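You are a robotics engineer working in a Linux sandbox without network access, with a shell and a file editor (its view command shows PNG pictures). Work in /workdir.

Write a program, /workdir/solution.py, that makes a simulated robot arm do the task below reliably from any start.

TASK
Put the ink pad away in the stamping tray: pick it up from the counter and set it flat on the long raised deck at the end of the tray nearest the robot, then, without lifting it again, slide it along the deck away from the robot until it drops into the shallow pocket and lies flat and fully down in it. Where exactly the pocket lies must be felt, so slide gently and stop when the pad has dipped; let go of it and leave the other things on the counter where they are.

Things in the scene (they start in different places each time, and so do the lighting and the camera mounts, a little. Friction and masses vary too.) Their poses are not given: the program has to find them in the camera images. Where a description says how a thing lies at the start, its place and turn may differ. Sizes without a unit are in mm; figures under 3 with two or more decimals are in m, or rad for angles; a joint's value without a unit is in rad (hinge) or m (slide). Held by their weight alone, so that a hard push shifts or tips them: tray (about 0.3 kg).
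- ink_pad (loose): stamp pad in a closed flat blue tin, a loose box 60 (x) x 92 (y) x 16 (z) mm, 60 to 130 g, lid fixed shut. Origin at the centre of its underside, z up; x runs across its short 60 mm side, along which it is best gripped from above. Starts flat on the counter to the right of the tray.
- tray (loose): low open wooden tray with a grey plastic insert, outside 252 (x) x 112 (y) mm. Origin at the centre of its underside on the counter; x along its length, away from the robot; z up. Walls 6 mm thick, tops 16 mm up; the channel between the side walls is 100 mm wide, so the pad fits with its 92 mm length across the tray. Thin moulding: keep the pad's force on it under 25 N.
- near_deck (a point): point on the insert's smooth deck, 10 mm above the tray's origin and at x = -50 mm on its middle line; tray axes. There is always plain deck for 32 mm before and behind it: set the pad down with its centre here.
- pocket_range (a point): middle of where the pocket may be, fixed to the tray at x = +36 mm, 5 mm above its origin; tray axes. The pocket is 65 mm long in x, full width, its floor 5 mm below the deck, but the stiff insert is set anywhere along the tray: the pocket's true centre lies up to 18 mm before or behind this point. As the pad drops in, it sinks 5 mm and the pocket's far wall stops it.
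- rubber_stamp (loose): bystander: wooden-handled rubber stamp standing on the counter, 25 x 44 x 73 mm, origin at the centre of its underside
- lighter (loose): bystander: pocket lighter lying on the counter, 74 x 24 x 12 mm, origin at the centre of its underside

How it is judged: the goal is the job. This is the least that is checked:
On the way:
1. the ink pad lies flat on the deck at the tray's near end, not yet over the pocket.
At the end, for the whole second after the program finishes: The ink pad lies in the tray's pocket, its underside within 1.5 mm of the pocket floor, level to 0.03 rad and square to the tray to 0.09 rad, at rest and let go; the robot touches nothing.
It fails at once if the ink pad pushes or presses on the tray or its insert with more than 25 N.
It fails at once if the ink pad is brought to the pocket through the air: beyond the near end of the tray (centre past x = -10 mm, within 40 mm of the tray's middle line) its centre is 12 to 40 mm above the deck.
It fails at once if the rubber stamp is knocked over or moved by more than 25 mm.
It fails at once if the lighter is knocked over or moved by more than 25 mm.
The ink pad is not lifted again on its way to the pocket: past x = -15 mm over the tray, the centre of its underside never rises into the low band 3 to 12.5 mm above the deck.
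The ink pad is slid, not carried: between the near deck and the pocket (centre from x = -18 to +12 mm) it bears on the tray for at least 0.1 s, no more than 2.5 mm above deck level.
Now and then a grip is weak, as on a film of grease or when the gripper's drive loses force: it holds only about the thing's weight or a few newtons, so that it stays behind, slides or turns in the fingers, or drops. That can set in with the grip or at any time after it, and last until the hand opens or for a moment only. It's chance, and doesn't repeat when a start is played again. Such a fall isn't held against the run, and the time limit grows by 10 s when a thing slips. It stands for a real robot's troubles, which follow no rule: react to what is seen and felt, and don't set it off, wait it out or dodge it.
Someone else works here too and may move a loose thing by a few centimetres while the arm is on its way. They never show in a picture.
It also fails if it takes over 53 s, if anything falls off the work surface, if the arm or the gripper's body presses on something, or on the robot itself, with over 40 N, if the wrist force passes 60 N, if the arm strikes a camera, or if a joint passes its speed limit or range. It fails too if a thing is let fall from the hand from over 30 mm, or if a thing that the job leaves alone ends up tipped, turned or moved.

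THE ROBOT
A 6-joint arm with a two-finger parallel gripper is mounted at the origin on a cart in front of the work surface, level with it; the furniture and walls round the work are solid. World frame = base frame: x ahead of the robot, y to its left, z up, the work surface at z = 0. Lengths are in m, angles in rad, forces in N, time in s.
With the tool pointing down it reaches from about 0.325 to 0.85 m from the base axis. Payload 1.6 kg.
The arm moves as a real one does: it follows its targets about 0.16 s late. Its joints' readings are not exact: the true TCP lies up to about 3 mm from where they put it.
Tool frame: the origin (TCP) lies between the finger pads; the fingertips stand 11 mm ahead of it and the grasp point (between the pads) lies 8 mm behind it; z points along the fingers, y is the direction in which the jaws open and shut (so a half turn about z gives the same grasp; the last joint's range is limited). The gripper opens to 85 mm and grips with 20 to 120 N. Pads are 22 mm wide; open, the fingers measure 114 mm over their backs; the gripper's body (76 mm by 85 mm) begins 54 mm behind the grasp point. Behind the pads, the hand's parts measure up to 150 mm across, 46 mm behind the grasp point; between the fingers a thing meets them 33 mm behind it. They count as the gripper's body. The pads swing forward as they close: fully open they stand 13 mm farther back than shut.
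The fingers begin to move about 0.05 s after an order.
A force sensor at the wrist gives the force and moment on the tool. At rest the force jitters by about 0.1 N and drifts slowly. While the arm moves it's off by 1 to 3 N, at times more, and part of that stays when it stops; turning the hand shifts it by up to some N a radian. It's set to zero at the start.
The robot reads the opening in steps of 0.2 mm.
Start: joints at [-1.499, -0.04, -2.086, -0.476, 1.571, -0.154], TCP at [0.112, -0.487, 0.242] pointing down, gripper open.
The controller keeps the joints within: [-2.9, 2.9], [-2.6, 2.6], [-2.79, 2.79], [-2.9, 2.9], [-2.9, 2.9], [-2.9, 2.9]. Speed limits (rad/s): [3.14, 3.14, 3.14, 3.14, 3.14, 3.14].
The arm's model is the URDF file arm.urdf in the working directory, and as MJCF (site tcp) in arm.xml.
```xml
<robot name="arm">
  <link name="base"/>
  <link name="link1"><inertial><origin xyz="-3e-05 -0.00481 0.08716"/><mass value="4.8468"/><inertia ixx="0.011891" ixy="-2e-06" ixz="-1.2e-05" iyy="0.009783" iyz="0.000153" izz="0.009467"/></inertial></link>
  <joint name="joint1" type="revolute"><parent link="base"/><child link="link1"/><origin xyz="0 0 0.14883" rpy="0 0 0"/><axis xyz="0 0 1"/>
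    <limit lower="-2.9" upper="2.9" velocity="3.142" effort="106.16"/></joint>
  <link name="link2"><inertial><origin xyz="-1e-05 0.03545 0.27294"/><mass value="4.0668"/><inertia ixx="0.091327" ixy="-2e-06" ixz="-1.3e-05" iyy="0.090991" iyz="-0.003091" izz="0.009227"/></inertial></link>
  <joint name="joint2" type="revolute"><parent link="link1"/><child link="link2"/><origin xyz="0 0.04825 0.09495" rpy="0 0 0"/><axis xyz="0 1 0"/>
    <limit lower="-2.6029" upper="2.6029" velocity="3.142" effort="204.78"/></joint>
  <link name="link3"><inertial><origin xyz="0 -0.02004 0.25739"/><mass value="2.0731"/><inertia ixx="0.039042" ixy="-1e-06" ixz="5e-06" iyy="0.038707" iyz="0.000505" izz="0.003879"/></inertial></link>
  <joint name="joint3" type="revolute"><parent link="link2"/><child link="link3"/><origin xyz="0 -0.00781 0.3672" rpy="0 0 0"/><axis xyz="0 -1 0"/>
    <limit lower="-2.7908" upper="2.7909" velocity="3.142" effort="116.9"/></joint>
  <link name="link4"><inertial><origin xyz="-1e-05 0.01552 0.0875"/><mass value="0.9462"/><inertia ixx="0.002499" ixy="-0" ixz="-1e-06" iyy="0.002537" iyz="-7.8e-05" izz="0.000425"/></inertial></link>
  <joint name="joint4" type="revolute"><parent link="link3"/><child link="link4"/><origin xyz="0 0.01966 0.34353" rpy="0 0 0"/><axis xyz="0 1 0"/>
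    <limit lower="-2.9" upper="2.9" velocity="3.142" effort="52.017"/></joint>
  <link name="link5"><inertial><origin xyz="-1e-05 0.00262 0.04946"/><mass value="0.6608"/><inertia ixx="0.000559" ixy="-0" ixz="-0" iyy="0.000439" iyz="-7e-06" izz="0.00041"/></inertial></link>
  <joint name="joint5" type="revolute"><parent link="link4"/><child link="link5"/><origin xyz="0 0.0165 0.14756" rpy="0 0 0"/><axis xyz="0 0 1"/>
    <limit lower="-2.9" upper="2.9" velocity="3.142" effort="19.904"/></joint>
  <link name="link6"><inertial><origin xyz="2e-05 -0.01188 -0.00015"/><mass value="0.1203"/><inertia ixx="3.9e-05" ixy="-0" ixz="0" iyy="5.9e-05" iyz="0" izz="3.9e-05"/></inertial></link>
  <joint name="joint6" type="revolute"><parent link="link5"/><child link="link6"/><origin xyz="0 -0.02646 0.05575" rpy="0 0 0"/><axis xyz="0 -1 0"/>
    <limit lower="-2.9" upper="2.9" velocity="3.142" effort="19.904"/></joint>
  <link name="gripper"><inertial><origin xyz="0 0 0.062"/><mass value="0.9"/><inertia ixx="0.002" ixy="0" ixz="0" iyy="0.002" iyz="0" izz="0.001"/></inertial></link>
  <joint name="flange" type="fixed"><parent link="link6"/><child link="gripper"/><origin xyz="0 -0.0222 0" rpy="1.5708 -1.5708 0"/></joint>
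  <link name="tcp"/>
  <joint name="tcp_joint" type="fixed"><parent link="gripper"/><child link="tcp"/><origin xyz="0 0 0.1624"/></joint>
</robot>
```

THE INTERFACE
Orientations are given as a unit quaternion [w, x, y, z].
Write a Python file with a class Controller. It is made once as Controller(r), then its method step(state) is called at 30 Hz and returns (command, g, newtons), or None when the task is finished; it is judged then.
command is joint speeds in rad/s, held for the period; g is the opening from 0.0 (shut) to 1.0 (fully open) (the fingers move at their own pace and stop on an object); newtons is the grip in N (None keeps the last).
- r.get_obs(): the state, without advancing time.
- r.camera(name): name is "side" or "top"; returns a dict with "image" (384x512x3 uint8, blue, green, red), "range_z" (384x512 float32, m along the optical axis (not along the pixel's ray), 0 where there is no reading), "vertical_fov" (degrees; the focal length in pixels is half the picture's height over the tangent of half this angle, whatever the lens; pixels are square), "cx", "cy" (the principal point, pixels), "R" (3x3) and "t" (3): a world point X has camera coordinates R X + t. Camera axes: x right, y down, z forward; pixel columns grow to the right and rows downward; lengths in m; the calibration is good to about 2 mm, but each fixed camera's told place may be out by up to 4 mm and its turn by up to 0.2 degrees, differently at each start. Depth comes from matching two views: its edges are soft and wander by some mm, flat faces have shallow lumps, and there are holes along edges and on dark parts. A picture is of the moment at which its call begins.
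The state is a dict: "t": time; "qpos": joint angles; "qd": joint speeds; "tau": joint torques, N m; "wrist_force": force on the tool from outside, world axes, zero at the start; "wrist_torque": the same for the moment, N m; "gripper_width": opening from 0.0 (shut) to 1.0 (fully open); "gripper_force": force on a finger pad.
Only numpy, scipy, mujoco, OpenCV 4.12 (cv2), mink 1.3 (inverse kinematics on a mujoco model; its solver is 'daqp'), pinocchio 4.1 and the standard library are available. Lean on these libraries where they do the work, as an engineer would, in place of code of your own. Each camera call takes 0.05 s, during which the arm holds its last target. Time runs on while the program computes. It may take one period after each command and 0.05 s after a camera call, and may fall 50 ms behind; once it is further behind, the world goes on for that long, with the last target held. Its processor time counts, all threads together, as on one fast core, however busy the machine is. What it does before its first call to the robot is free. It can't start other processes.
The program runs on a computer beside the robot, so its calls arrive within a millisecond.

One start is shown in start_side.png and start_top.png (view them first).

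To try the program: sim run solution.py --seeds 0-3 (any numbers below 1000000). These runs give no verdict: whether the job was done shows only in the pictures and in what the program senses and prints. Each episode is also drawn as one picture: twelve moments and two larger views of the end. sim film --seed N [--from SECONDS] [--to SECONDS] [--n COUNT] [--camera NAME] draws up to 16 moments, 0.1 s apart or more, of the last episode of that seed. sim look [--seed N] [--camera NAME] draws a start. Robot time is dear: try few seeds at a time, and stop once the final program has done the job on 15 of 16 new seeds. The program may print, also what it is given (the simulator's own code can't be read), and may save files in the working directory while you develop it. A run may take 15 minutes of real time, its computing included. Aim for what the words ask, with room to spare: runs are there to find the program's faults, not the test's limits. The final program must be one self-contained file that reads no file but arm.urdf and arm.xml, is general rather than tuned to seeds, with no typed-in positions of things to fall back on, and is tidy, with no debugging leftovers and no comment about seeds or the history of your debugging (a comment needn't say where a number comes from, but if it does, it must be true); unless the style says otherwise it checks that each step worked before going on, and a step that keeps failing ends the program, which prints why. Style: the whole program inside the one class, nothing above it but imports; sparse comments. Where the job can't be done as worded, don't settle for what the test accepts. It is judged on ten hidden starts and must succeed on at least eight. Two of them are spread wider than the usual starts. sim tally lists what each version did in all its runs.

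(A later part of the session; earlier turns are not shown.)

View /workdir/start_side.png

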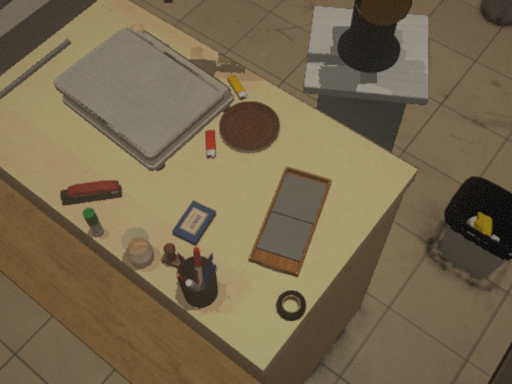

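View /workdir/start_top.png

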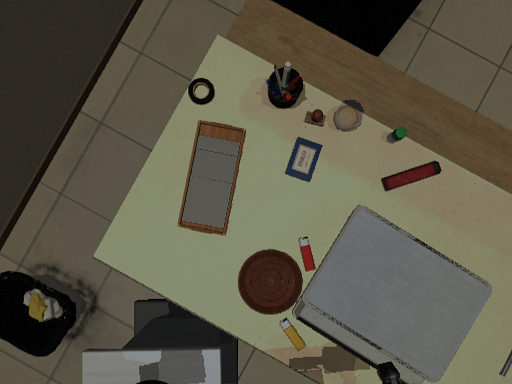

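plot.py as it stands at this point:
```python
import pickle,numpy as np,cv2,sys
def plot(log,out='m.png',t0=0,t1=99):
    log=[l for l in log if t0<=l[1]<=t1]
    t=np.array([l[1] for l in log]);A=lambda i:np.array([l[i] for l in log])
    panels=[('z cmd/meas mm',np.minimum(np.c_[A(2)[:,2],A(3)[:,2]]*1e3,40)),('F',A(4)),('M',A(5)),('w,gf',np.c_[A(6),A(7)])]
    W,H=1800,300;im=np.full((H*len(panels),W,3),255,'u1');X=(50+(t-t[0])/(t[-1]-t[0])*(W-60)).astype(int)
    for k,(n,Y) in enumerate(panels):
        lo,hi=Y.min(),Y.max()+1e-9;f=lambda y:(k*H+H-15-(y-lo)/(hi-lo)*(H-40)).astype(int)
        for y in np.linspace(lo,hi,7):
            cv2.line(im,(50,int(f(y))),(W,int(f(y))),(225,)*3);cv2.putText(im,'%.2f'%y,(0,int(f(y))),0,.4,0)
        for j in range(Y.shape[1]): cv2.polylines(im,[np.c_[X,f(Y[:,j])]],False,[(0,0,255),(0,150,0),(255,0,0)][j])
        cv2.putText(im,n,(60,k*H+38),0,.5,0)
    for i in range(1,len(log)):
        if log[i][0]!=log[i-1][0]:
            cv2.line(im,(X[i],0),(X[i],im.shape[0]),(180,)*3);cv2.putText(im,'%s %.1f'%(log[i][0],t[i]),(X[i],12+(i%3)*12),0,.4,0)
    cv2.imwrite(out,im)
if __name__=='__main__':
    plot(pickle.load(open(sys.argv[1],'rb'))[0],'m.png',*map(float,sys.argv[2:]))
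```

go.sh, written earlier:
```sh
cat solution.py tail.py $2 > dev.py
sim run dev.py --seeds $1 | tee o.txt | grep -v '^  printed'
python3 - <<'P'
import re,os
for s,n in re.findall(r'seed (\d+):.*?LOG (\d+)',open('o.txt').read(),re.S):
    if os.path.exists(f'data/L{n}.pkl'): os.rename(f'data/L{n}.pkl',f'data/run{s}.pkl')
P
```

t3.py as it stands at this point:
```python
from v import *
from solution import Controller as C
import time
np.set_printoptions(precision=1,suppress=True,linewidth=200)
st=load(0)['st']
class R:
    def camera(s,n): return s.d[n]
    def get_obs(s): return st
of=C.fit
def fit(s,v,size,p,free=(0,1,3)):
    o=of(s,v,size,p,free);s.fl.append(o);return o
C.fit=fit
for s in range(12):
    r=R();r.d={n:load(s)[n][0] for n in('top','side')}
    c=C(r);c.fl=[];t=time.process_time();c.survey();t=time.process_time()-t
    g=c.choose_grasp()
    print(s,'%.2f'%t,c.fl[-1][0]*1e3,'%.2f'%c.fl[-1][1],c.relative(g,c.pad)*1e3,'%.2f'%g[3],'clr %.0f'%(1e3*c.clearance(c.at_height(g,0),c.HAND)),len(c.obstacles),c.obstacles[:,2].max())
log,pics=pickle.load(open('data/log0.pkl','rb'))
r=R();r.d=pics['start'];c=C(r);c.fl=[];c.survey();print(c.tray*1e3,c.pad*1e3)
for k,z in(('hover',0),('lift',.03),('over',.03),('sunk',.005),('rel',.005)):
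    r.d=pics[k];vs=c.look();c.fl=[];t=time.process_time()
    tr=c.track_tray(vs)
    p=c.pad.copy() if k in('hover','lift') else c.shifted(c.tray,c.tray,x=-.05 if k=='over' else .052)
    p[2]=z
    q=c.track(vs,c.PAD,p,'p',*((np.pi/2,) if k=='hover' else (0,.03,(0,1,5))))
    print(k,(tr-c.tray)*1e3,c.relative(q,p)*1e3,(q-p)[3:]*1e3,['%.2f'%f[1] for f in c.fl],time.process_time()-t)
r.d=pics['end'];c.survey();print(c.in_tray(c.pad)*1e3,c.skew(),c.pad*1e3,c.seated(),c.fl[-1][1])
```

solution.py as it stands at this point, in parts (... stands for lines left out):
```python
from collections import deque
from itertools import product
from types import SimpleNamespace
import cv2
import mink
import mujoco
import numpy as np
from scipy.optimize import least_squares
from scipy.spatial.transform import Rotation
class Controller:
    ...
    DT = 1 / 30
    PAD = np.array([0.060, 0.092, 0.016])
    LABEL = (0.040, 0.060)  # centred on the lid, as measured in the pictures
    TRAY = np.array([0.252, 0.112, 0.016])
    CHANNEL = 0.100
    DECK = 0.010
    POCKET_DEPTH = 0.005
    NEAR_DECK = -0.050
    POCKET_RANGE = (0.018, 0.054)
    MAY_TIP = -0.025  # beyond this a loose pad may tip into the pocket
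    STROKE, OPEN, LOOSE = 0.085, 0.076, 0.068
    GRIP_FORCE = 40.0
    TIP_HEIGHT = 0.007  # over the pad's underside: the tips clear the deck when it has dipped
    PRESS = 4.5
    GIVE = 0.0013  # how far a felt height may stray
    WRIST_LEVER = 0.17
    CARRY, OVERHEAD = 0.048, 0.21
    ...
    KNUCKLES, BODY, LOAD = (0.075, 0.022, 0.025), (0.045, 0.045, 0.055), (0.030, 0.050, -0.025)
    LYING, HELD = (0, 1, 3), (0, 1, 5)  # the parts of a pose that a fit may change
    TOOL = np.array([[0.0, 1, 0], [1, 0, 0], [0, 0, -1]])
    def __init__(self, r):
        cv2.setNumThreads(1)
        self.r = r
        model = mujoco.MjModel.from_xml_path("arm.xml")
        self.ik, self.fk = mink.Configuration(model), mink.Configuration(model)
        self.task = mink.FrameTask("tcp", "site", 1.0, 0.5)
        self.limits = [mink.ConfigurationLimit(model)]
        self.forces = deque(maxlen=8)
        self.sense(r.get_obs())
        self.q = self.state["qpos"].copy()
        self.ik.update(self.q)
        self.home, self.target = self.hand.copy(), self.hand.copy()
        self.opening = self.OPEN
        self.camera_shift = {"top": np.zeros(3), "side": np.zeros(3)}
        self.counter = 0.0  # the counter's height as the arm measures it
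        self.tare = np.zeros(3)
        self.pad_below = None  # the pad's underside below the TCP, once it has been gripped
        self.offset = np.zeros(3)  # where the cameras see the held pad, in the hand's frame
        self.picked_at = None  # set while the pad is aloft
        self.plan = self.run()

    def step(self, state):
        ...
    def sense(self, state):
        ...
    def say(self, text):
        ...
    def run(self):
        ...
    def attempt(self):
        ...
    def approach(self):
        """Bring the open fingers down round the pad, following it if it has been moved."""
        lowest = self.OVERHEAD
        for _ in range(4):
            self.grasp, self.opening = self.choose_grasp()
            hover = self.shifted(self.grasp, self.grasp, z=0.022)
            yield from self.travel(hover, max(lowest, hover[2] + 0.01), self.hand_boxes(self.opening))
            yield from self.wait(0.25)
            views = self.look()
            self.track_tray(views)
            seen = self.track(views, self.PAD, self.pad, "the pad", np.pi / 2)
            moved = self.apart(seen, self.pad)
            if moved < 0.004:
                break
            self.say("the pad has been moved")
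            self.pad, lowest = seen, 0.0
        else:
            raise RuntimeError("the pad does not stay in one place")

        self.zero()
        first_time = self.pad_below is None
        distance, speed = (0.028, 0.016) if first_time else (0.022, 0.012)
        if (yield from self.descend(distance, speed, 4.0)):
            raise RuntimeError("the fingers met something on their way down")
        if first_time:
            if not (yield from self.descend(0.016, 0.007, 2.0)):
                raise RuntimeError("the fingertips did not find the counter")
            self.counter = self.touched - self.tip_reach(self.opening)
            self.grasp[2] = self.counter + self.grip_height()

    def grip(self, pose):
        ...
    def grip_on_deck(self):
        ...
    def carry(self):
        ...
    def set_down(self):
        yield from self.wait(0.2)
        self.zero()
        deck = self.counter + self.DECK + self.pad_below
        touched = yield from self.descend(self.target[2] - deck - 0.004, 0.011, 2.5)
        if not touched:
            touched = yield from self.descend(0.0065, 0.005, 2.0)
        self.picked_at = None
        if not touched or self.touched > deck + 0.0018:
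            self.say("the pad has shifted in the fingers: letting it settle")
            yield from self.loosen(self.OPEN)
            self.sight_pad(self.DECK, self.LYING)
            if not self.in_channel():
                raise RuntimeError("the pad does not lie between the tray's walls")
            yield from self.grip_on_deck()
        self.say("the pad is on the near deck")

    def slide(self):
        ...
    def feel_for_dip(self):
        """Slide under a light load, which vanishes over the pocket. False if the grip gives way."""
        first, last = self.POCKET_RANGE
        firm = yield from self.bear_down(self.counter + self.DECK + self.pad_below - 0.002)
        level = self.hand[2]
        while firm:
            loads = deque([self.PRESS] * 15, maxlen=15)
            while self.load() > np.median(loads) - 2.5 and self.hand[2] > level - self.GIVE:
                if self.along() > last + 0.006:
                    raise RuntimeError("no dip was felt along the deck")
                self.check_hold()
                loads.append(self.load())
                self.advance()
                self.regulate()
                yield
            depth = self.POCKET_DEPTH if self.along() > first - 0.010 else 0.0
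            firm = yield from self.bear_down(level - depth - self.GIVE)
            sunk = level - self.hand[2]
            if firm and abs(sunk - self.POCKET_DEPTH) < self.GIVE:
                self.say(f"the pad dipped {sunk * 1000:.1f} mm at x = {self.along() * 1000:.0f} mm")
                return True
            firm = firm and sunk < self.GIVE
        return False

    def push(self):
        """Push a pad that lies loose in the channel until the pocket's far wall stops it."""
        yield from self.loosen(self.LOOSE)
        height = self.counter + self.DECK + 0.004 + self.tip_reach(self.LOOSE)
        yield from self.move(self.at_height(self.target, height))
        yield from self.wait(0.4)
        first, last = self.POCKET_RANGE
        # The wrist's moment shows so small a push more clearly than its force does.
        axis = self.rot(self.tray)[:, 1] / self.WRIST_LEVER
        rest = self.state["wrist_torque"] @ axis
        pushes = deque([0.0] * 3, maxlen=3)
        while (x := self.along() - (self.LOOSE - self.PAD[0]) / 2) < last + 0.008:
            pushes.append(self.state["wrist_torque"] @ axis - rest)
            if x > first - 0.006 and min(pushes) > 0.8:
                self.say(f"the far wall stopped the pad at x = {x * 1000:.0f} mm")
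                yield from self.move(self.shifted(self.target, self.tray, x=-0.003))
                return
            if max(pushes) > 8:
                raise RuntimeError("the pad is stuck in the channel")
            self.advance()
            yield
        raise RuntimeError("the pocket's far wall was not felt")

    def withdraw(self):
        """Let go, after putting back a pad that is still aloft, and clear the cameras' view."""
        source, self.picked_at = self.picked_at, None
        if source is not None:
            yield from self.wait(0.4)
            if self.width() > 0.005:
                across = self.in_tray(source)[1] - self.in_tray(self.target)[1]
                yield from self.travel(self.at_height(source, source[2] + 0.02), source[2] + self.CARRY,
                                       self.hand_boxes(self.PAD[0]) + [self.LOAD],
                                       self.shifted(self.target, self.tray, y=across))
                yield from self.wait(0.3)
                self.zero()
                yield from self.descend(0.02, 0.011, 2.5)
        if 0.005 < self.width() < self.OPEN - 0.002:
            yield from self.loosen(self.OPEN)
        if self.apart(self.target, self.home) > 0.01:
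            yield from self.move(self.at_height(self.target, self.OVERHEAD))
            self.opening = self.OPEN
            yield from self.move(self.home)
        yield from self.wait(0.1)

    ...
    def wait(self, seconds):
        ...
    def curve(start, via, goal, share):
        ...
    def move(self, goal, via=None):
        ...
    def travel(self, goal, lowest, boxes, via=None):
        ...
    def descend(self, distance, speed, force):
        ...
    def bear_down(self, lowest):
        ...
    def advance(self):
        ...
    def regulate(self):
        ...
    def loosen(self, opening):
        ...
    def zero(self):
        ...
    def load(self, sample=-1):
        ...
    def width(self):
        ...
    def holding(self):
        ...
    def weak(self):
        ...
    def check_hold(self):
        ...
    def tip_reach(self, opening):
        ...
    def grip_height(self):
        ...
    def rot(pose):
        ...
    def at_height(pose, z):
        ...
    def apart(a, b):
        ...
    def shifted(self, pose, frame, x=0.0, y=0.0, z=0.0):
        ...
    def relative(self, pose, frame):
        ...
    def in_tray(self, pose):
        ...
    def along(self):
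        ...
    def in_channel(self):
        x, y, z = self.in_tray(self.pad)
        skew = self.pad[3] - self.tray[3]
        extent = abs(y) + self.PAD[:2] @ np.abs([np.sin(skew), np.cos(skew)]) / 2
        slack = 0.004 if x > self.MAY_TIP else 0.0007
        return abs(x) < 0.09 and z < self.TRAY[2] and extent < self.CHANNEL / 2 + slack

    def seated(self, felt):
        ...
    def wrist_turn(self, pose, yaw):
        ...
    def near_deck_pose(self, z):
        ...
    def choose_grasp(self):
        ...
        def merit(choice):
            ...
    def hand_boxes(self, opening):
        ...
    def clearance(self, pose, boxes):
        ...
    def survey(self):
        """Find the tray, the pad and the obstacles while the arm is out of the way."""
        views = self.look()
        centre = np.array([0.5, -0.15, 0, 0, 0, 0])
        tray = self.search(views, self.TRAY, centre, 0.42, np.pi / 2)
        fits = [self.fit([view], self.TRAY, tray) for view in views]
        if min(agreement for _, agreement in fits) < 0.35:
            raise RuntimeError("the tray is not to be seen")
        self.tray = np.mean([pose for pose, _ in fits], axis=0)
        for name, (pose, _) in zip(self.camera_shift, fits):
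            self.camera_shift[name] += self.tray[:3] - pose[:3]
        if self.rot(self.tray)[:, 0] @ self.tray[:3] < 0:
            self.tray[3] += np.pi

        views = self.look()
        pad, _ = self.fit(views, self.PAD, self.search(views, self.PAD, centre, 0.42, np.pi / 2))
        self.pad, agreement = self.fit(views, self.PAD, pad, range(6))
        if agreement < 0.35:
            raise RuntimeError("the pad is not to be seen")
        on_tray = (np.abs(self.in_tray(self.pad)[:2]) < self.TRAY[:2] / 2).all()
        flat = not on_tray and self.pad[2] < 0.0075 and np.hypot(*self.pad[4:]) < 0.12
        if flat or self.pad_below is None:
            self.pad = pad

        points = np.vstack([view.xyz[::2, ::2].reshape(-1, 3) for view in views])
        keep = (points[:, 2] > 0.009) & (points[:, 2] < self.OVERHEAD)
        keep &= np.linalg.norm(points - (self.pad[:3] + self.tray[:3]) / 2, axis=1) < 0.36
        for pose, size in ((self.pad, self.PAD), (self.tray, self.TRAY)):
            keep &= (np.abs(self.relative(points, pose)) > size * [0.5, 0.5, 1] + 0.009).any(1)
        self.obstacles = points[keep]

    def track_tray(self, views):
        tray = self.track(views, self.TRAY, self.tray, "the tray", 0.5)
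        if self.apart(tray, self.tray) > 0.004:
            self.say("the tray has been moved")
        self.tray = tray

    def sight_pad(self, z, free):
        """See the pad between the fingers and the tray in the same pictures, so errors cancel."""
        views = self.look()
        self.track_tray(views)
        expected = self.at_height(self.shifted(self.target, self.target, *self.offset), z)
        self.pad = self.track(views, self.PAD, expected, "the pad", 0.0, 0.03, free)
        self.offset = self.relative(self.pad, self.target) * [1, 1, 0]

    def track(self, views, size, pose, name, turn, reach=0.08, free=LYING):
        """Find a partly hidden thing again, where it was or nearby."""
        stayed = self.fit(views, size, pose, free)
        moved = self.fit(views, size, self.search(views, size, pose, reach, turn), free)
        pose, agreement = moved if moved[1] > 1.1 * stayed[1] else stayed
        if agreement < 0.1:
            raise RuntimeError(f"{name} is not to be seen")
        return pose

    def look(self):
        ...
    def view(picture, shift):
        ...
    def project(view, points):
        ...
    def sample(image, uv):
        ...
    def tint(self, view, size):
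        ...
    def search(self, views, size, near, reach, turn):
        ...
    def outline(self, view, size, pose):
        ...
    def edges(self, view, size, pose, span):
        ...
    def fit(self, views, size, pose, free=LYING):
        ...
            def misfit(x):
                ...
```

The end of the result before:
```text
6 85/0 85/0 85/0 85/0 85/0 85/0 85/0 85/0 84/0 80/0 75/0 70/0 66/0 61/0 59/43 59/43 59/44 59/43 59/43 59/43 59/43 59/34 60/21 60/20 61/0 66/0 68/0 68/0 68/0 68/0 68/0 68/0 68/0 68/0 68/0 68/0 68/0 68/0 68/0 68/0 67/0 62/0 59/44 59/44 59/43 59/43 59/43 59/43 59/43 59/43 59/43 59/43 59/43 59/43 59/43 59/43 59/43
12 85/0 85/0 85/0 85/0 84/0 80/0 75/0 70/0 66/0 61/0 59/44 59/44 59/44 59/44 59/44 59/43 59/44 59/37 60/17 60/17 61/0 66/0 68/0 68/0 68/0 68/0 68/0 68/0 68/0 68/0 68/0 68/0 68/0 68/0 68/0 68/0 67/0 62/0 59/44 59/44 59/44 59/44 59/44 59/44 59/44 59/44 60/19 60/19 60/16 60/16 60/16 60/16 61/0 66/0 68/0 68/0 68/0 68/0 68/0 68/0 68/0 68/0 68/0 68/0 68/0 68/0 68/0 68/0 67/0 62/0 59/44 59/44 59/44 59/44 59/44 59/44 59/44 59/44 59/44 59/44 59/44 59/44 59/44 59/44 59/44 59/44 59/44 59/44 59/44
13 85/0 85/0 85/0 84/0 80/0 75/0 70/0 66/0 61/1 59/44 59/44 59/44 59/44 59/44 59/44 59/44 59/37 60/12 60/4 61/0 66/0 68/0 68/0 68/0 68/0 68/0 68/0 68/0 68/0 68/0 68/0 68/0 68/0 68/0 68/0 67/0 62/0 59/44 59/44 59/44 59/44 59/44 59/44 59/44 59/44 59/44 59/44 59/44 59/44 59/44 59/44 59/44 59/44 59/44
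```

```bash
cd /workdir; python3 - <<'E'
s=open('solution.py').read()
def rep(a,b):
    global s
    assert s.count(a)==1,a
    s=s.replace(a,b)
rep("while self.load() > np.median(loads) - 2.5 and","while self.load() > max(1.2, np.median(loads) - 2.5) and")
rep('''            seen = self.track(views, self.PAD, self.pad, "the pad", np.pi / 2)
            moved = self.apart(seen, self.pad)
            if moved < 0.004:
                break
''','''            seen = self.track(views, self.PAD, self.pad, np.pi / 2)
            if seen is None or self.apart(seen, self.pad) < 0.004:
                break  # if the hand hides the pad, touch alone checks the grasp
''')
rep('''        tray = self.track(views, self.TRAY, self.tray, "the tray", 0.5)
''','''        tray = self.track(views, self.TRAY, self.tray, 0.5)
        if tray is None:
            raise RuntimeError("the tray is not to be seen")
''')
rep('''        self.pad = self.track(views, self.PAD, expected, "the pad", 0.0, 0.03, free)
        self.offset = self.relative(self.pad, self.target) * [1, 1, 0]
''','''        seen = self.track(views, self.PAD, expected, 0.0, 0.03, free)
        if seen is None:
            raise RuntimeError("the pad is not to be seen between the fingers")
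        self.pad, self.offset = seen, self.relative(seen, self.target) * [1, 1, 0]
''')
rep("pose, name, turn, reach=0.08","pose, turn, reach=0.06")
rep('''        if agreement < 0.1:
            raise RuntimeError(f"{name} is not to be seen")
        return pose
''','''        return pose if agreement > 0.12 else None
''')
rep("return abs(x) < 0.09 and z < self.TRAY[2] and extent < self.CHANNEL / 2 + slack",
    "return abs(x) < 0.09 and z < self.TRAY[2] and abs(np.sin(skew)) < 0.2 \\\n            and extent < self.CHANNEL / 2 + slack")
rep('''        self.say("the pad is on the near deck")''','''        yield from self.wait(0.4)
        self.say("the pad is on the near deck")''')
rep("            if self.width() > 0.005:\n","            if self.width() > 0.005 and self.state[\"gripper_force\"] > 0.2:\n")
rep('''        centre = np.array([0.5, -0.15, 0, 0, 0, 0])
''','''        centre = np.r_[views[0].eye[:2], np.zeros(4)]
''')
s=s.replace("centre, 0.42,","centre, 0.45,")
rep('''        self.tray = np.mean([pose''','''        # Each camera is a little out; shift both so that they agree about the tray.
        self.tray = np.mean([pose''')
rep("        self.tare = np.zeros(3)\n","        self.tare = np.zeros(3)\n        self.tray = self.pad = self.obstacles = self.grasp = self.touched = None\n")
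open('solution.py','w').write(s)
E
sed -i '/^log,pics/,$d; s/g=c.choose_grasp()/g,op=c.choose_grasp()/; s/c.HAND/c.hand_boxes(op)/; s/len(c.obstacles)/op,c.tray[[0,1,3]]*1e3/' t3.py; python3 t3.py; awk 'length>110' solution.py; sim run solution.py --seeds 100-107 | grep -v -e '^  printed' -e drawn
```

```text
0 0.33 [ 486.1 -326.5   -0.1  932.7  -40.4  -29.2] 1.00 [ 0.   0.  12.7] -2.22 clr 22 0.085 [ 570.  -207.1 -291.6] 0.12849617
1 0.33 [ 495.8 -359.5    2.8 -145.8  -56.1   12.1] 1.00 [ 0.   0.  12.7] -3.29 clr 25 0.085 [ 557.  -188.8  220.6] 0.12651843
2 0.34 [  573.6  -294.2    -1.  -1421.8     2.     44.3] 0.95 [ 0.   0.  12.7] -4.57 clr 26 0.085 [ 484.9  -75.5 -248.4] 0.12125027
3 0.44 [  501.9  -319.6     2.4 -1564.8    16.     36.8] 1.00 [ 0.   0.  12.7] -1.57 clr 45 0.085 [ 544.7 -159.9   20.9] 0.12708533
4 0.45 [ 543.2 -361.6   -1.2  219.5  -31.4   10.6] 0.96 [ 0.   0.  12.7] -2.92 clr 8 0.085 [ 553.  -123.  -256.2] 0.12166095
5 0.43 [ 491.  -288.4    1.3  206.9  -31.8    7.7] 0.99 [ 0.   0.  12.7] -2.93 clr 39 0.085 [ 551.3 -142.2 -142.6] 0.12548137
6 0.45 [ 528.1 -392.9    4.5 -885.4  -42.    33.9] 0.98 [ 0.   0.  12.7] -4.03 clr 45 0.085 [ 481.7 -130.8  -94.2] 0.13227963
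7 0.44 [ 492.7 -372.2    0.8  416.   -38.3    0.1] 0.99 [ 0.   0.  12.7] -2.73 clr 14 0.085 [ 540.8 -197.5 -173.1] 0.12563276
8 0.43 [ 520.1 -352.8    2.4 -526.2  -12.4   17.5] 0.90 [ 0.   0.  12.7] -3.67 clr 19 0.085 [ 550.9 -200.3  132.2] 0.12116063
9 0.45 [ 646.5 -237.8   -0.1 -175.3  -37.2   32. ] 0.98 [ 0.   0.  12.7] -3.31 clr 12 0.085 [ 476.7 -114.7  127.7] 0.12230945
10 0.44 [  536.3  -404.4    -1.2 -1458.5    67.2    23.6] 0.96 [ 0.   0.  12.7] -4.60 clr 29 0.085 [ 542.2 -164.5 -218.2] 0.1274718
11 0.41 [ 537.3 -338.1    0.4 -409.8  -41.    22.3] 0.98 [ 0.   0.  12.7] -3.55 clr 26 0.085 [ 502.4 -150.9 -282.1] 0.12430537
seed 100: ran (32.06 s, 0.59 s of it while the program computed)
  peaks (forces smoothed over 0.04 s; joint_speed as a share of its limit): {'wrist_N': 13.31, 'joint_speed': 0.58}
     15.1 s  the pad is on the near deck
     27.4 s  the pad dipped 4.8 mm at x = 53 mm
     30.4 s  done: the pad lies in the pocket
seed 101: ran (28.68 s, 0.48 s of it while the program computed)
  peaks (forces smoothed over 0.04 s; joint_speed as a share of its limit): {'wrist_N': 10.35, 'joint_speed': 0.77}
     16.8 s  the pad is on the near deck
     23.9 s  the pad dipped 4.9 mm at x = 27 mm
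     27.1 s  done: the pad lies in the pocket
seed 102: ran (28.28 s, 0.32 s of it while the program computed)
  peaks (forces smoothed over 0.04 s; joint_speed as a share of its limit): {'wrist_N': 14.47, 'joint_speed': 0.55}; upsets: ['ink_pad was moved 26 mm at 1.4 s']
      3.0 s  the pad has been moved
     15.2 s  the pad is on the near deck
     23.5 s  the pad dipped 4.9 mm at x = 42 mm
     26.7 s  done: the pad lies in the pocket
seed 103: ran (30.49 s, 0.59 s of it while the program computed)
  peaks (forces smoothed over 0.04 s; joint_speed as a share of its limit): {'wrist_N': 11.66, 'joint_speed': 0.6}; upsets: ['ink_pad was moved 18 mm at 1.4 s']
      3.1 s  the pad has been moved
     16.2 s  the pad is on the near deck
     25.7 s  the pad dipped 4.9 mm at x = 48 mm
     28.9 s  done: the pad lies in the pocket
seed 104: ran (28.3 s, 0.47 s of it while the program computed)
  peaks (forces smoothed over 0.04 s; joint_speed as a share of its limit): {'wrist_N': 9.9, 'joint_speed': 0.59}
      7.7 s  the grip is weak: gripping again
     15.8 s  the pad is on the near deck
     23.4 s  the pad dipped 4.9 mm at x = 32 mm
     26.6 s  done: the pad lies in the pocket
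seed 105: ran (28.41 s, 0.51 s of it while the program computed)
  peaks (forces smoothed over 0.04 s; joint_speed as a share of its limit): {'wrist_N': 13.65, 'joint_speed': 0.63}; upsets: ['ink_pad was moved 29 mm at 2.0 s']
      3.3 s  the pad has been moved
     16.1 s  the pad is on the near deck
     23.6 s  the pad dipped 4.9 mm at x = 30 mm
     26.8 s  done: the pad lies in the pocket
seed 106: ran (28.56 s, 0.33 s of it while the program computed)
  peaks (forces smoothed over 0.04 s; joint_speed as a share of its limit): {'wrist_N': 7.57, 'joint_speed': 0.56}
     14.3 s  the pad is on the near deck
     23.7 s  the pad dipped 4.9 mm at x = 52 mm
     27.0 s  done: the pad lies in the pocket
seed 107: ran (26.65 s, 0.52 s of it while the program computed)
  peaks (forces smoothed over 0.04 s; joint_speed as a share of its limit): {'wrist_N': 9.81, 'joint_speed': 0.48}
     14.4 s  the pad is on the near deck
     21.9 s  the pad dipped 5.0 mm at x = 34 mm
     25.0 s  done: the pad lies in the pocket
8 run
```

```bash
cd /workdir; sed -i '/def track(s/,$d' tail.py; bash go.sh 100; python3 plot.py data/run100.pkl 13 29
```

View /workdir/m.png

```text
seed 100: ran (29.61 s, 0.56 s of it while the program computed)
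  peaks (forces smoothed over 0.04 s; joint_speed as a share of its limit): {'wrist_N': 13.06, 'joint_speed': 0.58}
    LOG 266383
       survey tray [ 448.2 -156.9 -275.1] pad in tray [ 147.3 -201.7    0. ] skew 1.163 tilt [0. 0.] False
     15.2 s  the pad is on the near deck
       counter -0.9 touch err -0.2
     24.9 s  the pad dipped 4.8 mm at x = 53 mm
       survey tray [ 449.  -157.1 -275. ] pad in tray [53.4  1.1  5.9] skew -0.011 tilt [-10.1  -8.6] True
     28.0 s  done: the pad lies in the pocket
seed 100 drawn, picture: /workdir/pics/film_36_100.png
1 run
```

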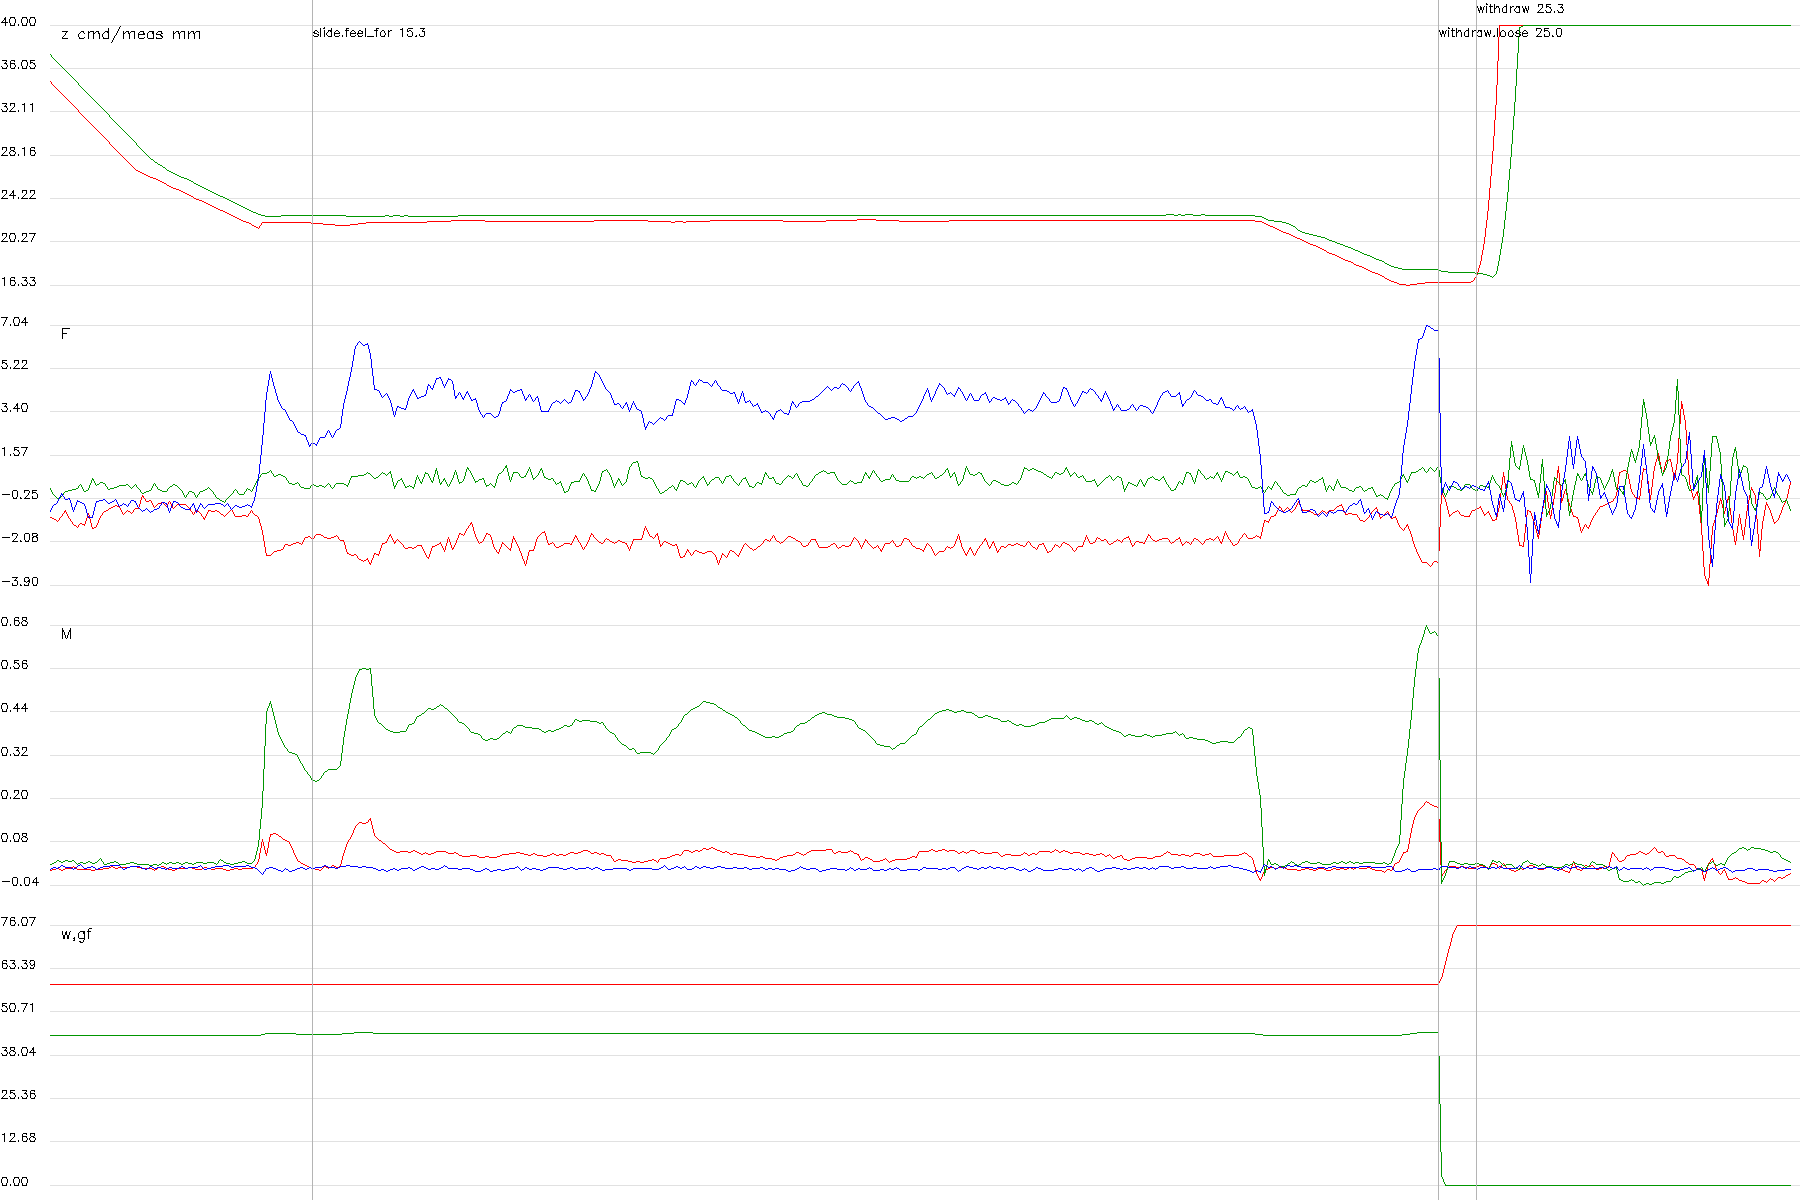

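```bash
cd /workdir; sim run solution.py --seeds 108-115 | grep -v -e '^  printed' -e drawn; sim tally; python3 - <<'E'
import cv2,glob,numpy as np
ims=[]
for s in range(100,116):
    f=sorted(glob.glob(f'pics/film_*_{s}.png'),key=lambda f:int(f.split('_')[1]))[0]
    im=cv2.imread(f)[675:];a=im[50:350,170:500];b=im[110:410,600+170:600+500]
    t=cv2.resize(np.hstack([a,b]),None,fx=.78,fy=.78,interpolation=cv2.INTER_AREA);cv2.putText(t,str(s),(4,16),0,.6,(0,0,255),2);ims.append(t)
cv2.imwrite('m.png',np.vstack([np.hstack(ims[i:i+4]) for i in range(0,16,4)]))
E
```

View /workdir/m.png

```text
seed 108: ran (28.98 s, 0.58 s of it while the program computed)
  peaks (forces smoothed over 0.04 s; joint_speed as a share of its limit): {'wrist_N': 13.15, 'joint_speed': 0.56}; upsets: ['ink_pad was moved 27 mm at 1.6 s']
      3.3 s  the pad has been moved
      9.1 s  the grip is weak: gripping again
     17.3 s  the pad is on the near deck
     24.1 s  the pad dipped 4.9 mm at x = 25 mm
     27.4 s  done: the pad lies in the pocket
seed 109: ran (2.81 s, 0.51 s of it while the program computed)
  peaks (forces smoothed over 0.04 s; joint_speed as a share of its limit): {'wrist_N': 0.1, 'joint_speed': 0.0}
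      0.0 s  the tray is not to be seen
      0.3 s  the tray is not to be seen
      0.6 s  the tray is not to be seen
      0.9 s  the tray is not to be seen
      1.2 s  the tray is not to be seen
      1.5 s  giving up: the tray is not to be seen; the tray is not to be seen; the tray is not to be seen; the tray is not to be seen; the tray is not to be seen
seed 110: ran (25.76 s, 0.46 s of it while the program computed)
  peaks (forces smoothed over 0.04 s; joint_speed as a share of its limit): {'wrist_N': 8.41, 'joint_speed': 0.5}
     14.6 s  the pad is on the near deck
     21.0 s  the pad dipped 5.0 mm at x = 25 mm
     24.1 s  done: the pad lies in the pocket
seed 111: ran (28.3 s, 0.43 s of it while the program computed)
  peaks (forces smoothed over 0.04 s; joint_speed as a share of its limit): {'wrist_N': 13.79, 'joint_speed': 0.54}
     14.5 s  the pad is on the near deck
     23.5 s  the pad dipped 4.9 mm at x = 44 mm
     26.6 s  done: the pad lies in the pocket
seed 112: ran (25.42 s, 0.38 s of it while the program computed)
  peaks (forces smoothed over 0.04 s; joint_speed as a share of its limit): {'wrist_N': 12.23, 'joint_speed': 0.58}
     14.9 s  the pad is on the near deck
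     20.7 s  the pad dipped 5.0 mm at x = 19 mm
     23.8 s  done: the pad lies in the pocket
seed 113: ran (27.8 s, 0.7 s of it while the program computed)
  peaks (forces smoothed over 0.04 s; joint_speed as a share of its limit): {'wrist_N': 13.96, 'joint_speed': 0.77}
     15.2 s  the pad is on the near deck
     22.9 s  the pad dipped 4.9 mm at x = 32 mm
     26.1 s  done: the pad lies in the pocket
seed 114: ran (27.84 s, 0.44 s of it while the program computed)
  peaks (forces smoothed over 0.04 s; joint_speed as a share of its limit): {'wrist_N': 12.64, 'joint_speed': 0.5}
     14.8 s  the pad is on the near deck
     23.2 s  the pad dipped 4.9 mm at x = 39 mm
     26.3 s  done: the pad lies in the pocket
seed 115: ran (26.06 s, 0.36 s of it while the program computed)
  peaks (forces smoothed over 0.04 s; joint_speed as a share of its limit): {'wrist_N': 13.48, 'joint_speed': 0.59}
     14.9 s  the pad is on the near deck
     21.3 s  the pad dipped 4.9 mm at x = 17 mm
     24.4 s  done: the pad lies in the pocket
8 run
version 1, grab.py: 2 runs, on seeds 0-1; peak wrist force 0 N, highest fall 0 mm, largest shift of a thing to be left alone 0 mm
version 2, grab.py: 10 runs, on seeds 2-11; peak wrist force 0 N, highest fall 0 mm, largest shift of a thing to be left alone 0 mm
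version 3, exp.py: 1 runs, on seeds 0; peak wrist force 64 N, highest fall 0 mm, largest shift of a thing to be left alone 0 mm
version 4, exp.py: 1 runs, on seeds 0; peak wrist force 21 N, highest fall 0 mm, largest shift of a thing to be left alone 0 mm
version 5, dev.py: 3 runs, on seeds 1-3; peak wrist force 16 N, highest fall 0 mm, largest shift of a thing to be left alone 0 mm
version 6, dev.py: 6 runs, on seeds 4-9; peak wrist force 13 N, highest fall 0 mm, largest shift of a thing to be left alone 0 mm
version 7, dev.py: 1 runs, on seeds 10; peak wrist force 10 N, highest fall 0 mm, largest shift of a thing to be left alone 0 mm
version 8, dev.py: 1 runs, on seeds 11; peak wrist force 14 N, highest fall 0 mm, largest shift of a thing to be left alone 0 mm
version 9, dev.py: 1 runs, on seeds 12; peak wrist force 10 N, highest fall 1 mm, largest shift of a thing to be left alone 0 mm
version 10, dev.py: 1 runs, on seeds 13; peak wrist force 15 N, highest fall 1 mm, largest shift of a thing to be left alone 0 mm
version 11, solution.py as it stands: 16 runs, on seeds 100-115; peak wrist force 14 N, highest fall 0 mm, largest shift of a thing to be left alone 1 mm
version 12, dev.py: 1 runs, on seeds 100; peak wrist force 13 N, highest fall 0 mm, largest shift of a thing to be left alone 0 mm
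```

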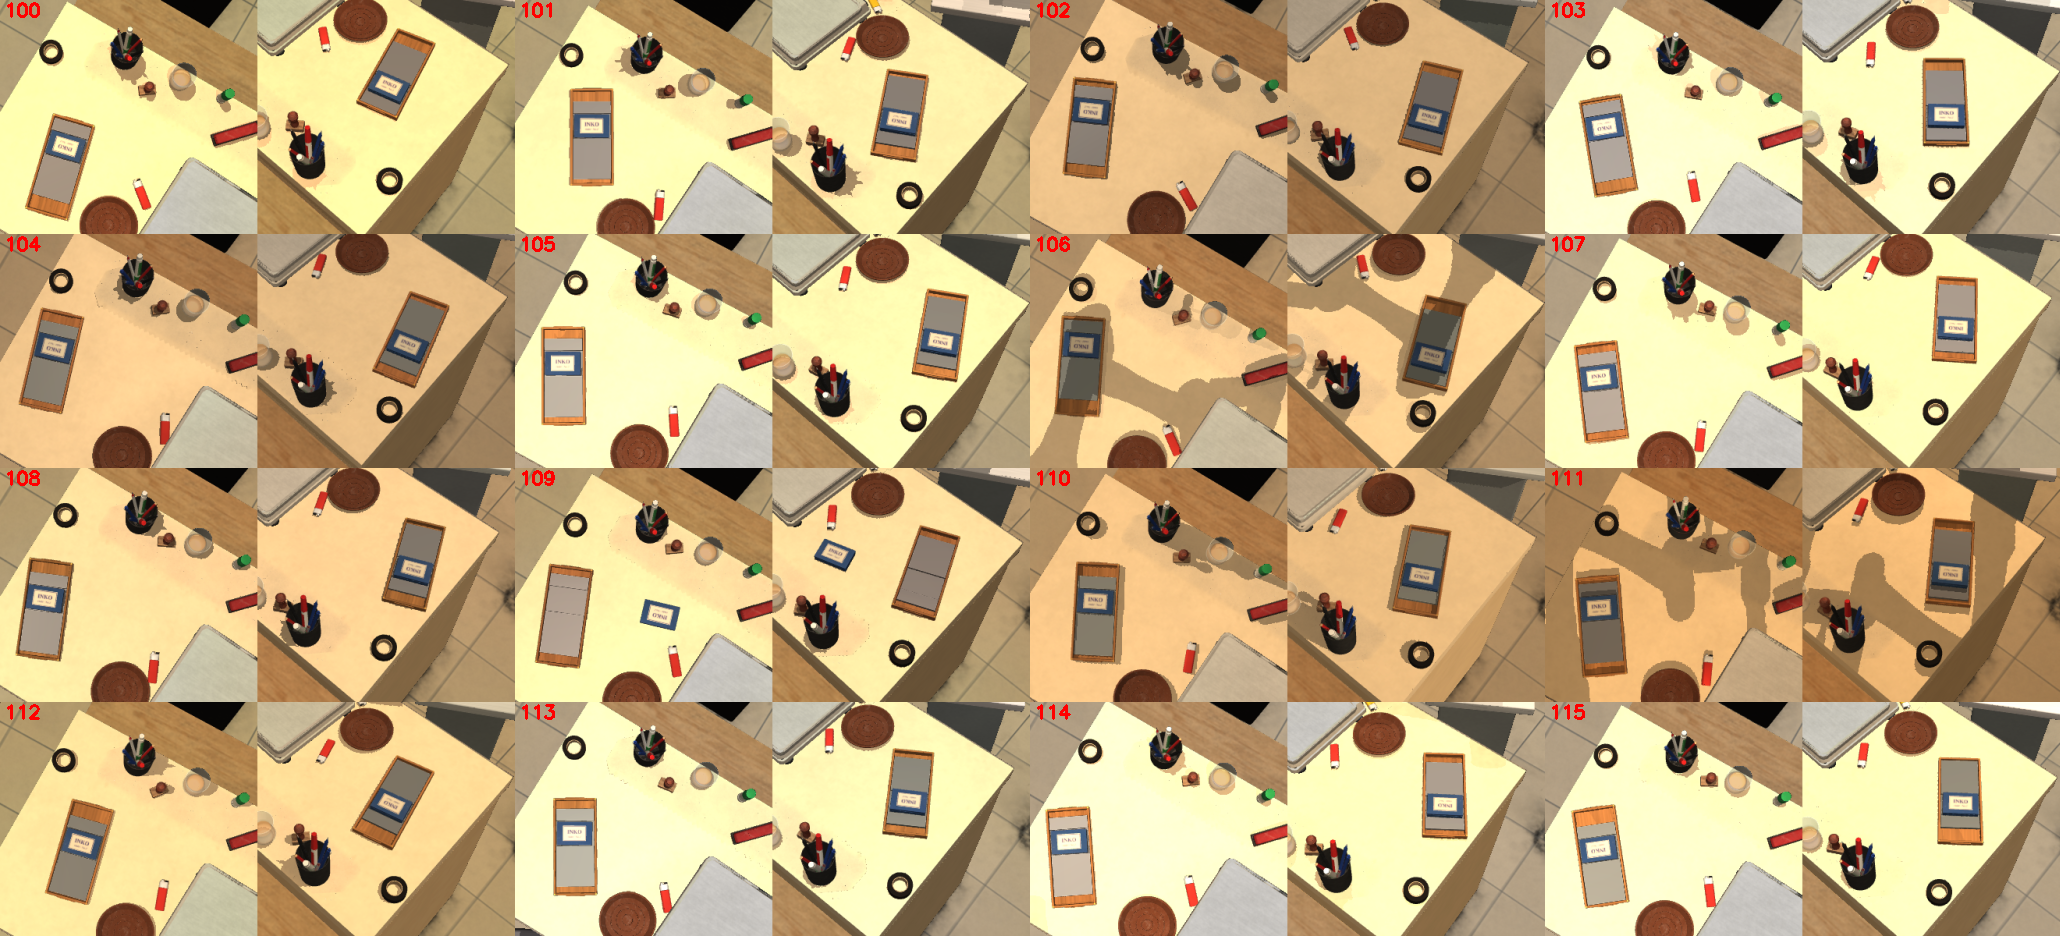

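```bash
cd /workdir; sim look --seed 109 --camera top; sim look --seed 109 --camera side; ls -t pics | head -3; python3 - <<'E'
import cv2,glob,os,numpy as np
fs=sorted(glob.glob('pics/*'),key=os.path.getmtime)[-2:]
rows=[]
for f in fs:
    im=cv2.imread(f);print(f,im.shape);x=im.astype('f4')+4;h=np.log(x[...,0]/x[...,2]);h-=np.median(h[120:260,150:350])
    rows.append(np.hstack([im,cv2.applyColorMap(np.clip(128+h*200,0,255).astype('u1'),cv2.COLORMAP_JET)]))
cv2.imwrite('m.png',cv2.resize(np.vstack(rows),None,fx=1.6,fy=1.6,interpolation=0))
E
```

View /workdir/m.png

```text
picture: /workdir/pics/look_1.png
picture: /workdir/pics/look_2.png
look_2.png
look_1.png
film_44_115.png
pics/look_1.png (384, 512, 3)
pics/look_2.png (384, 512, 3)
```

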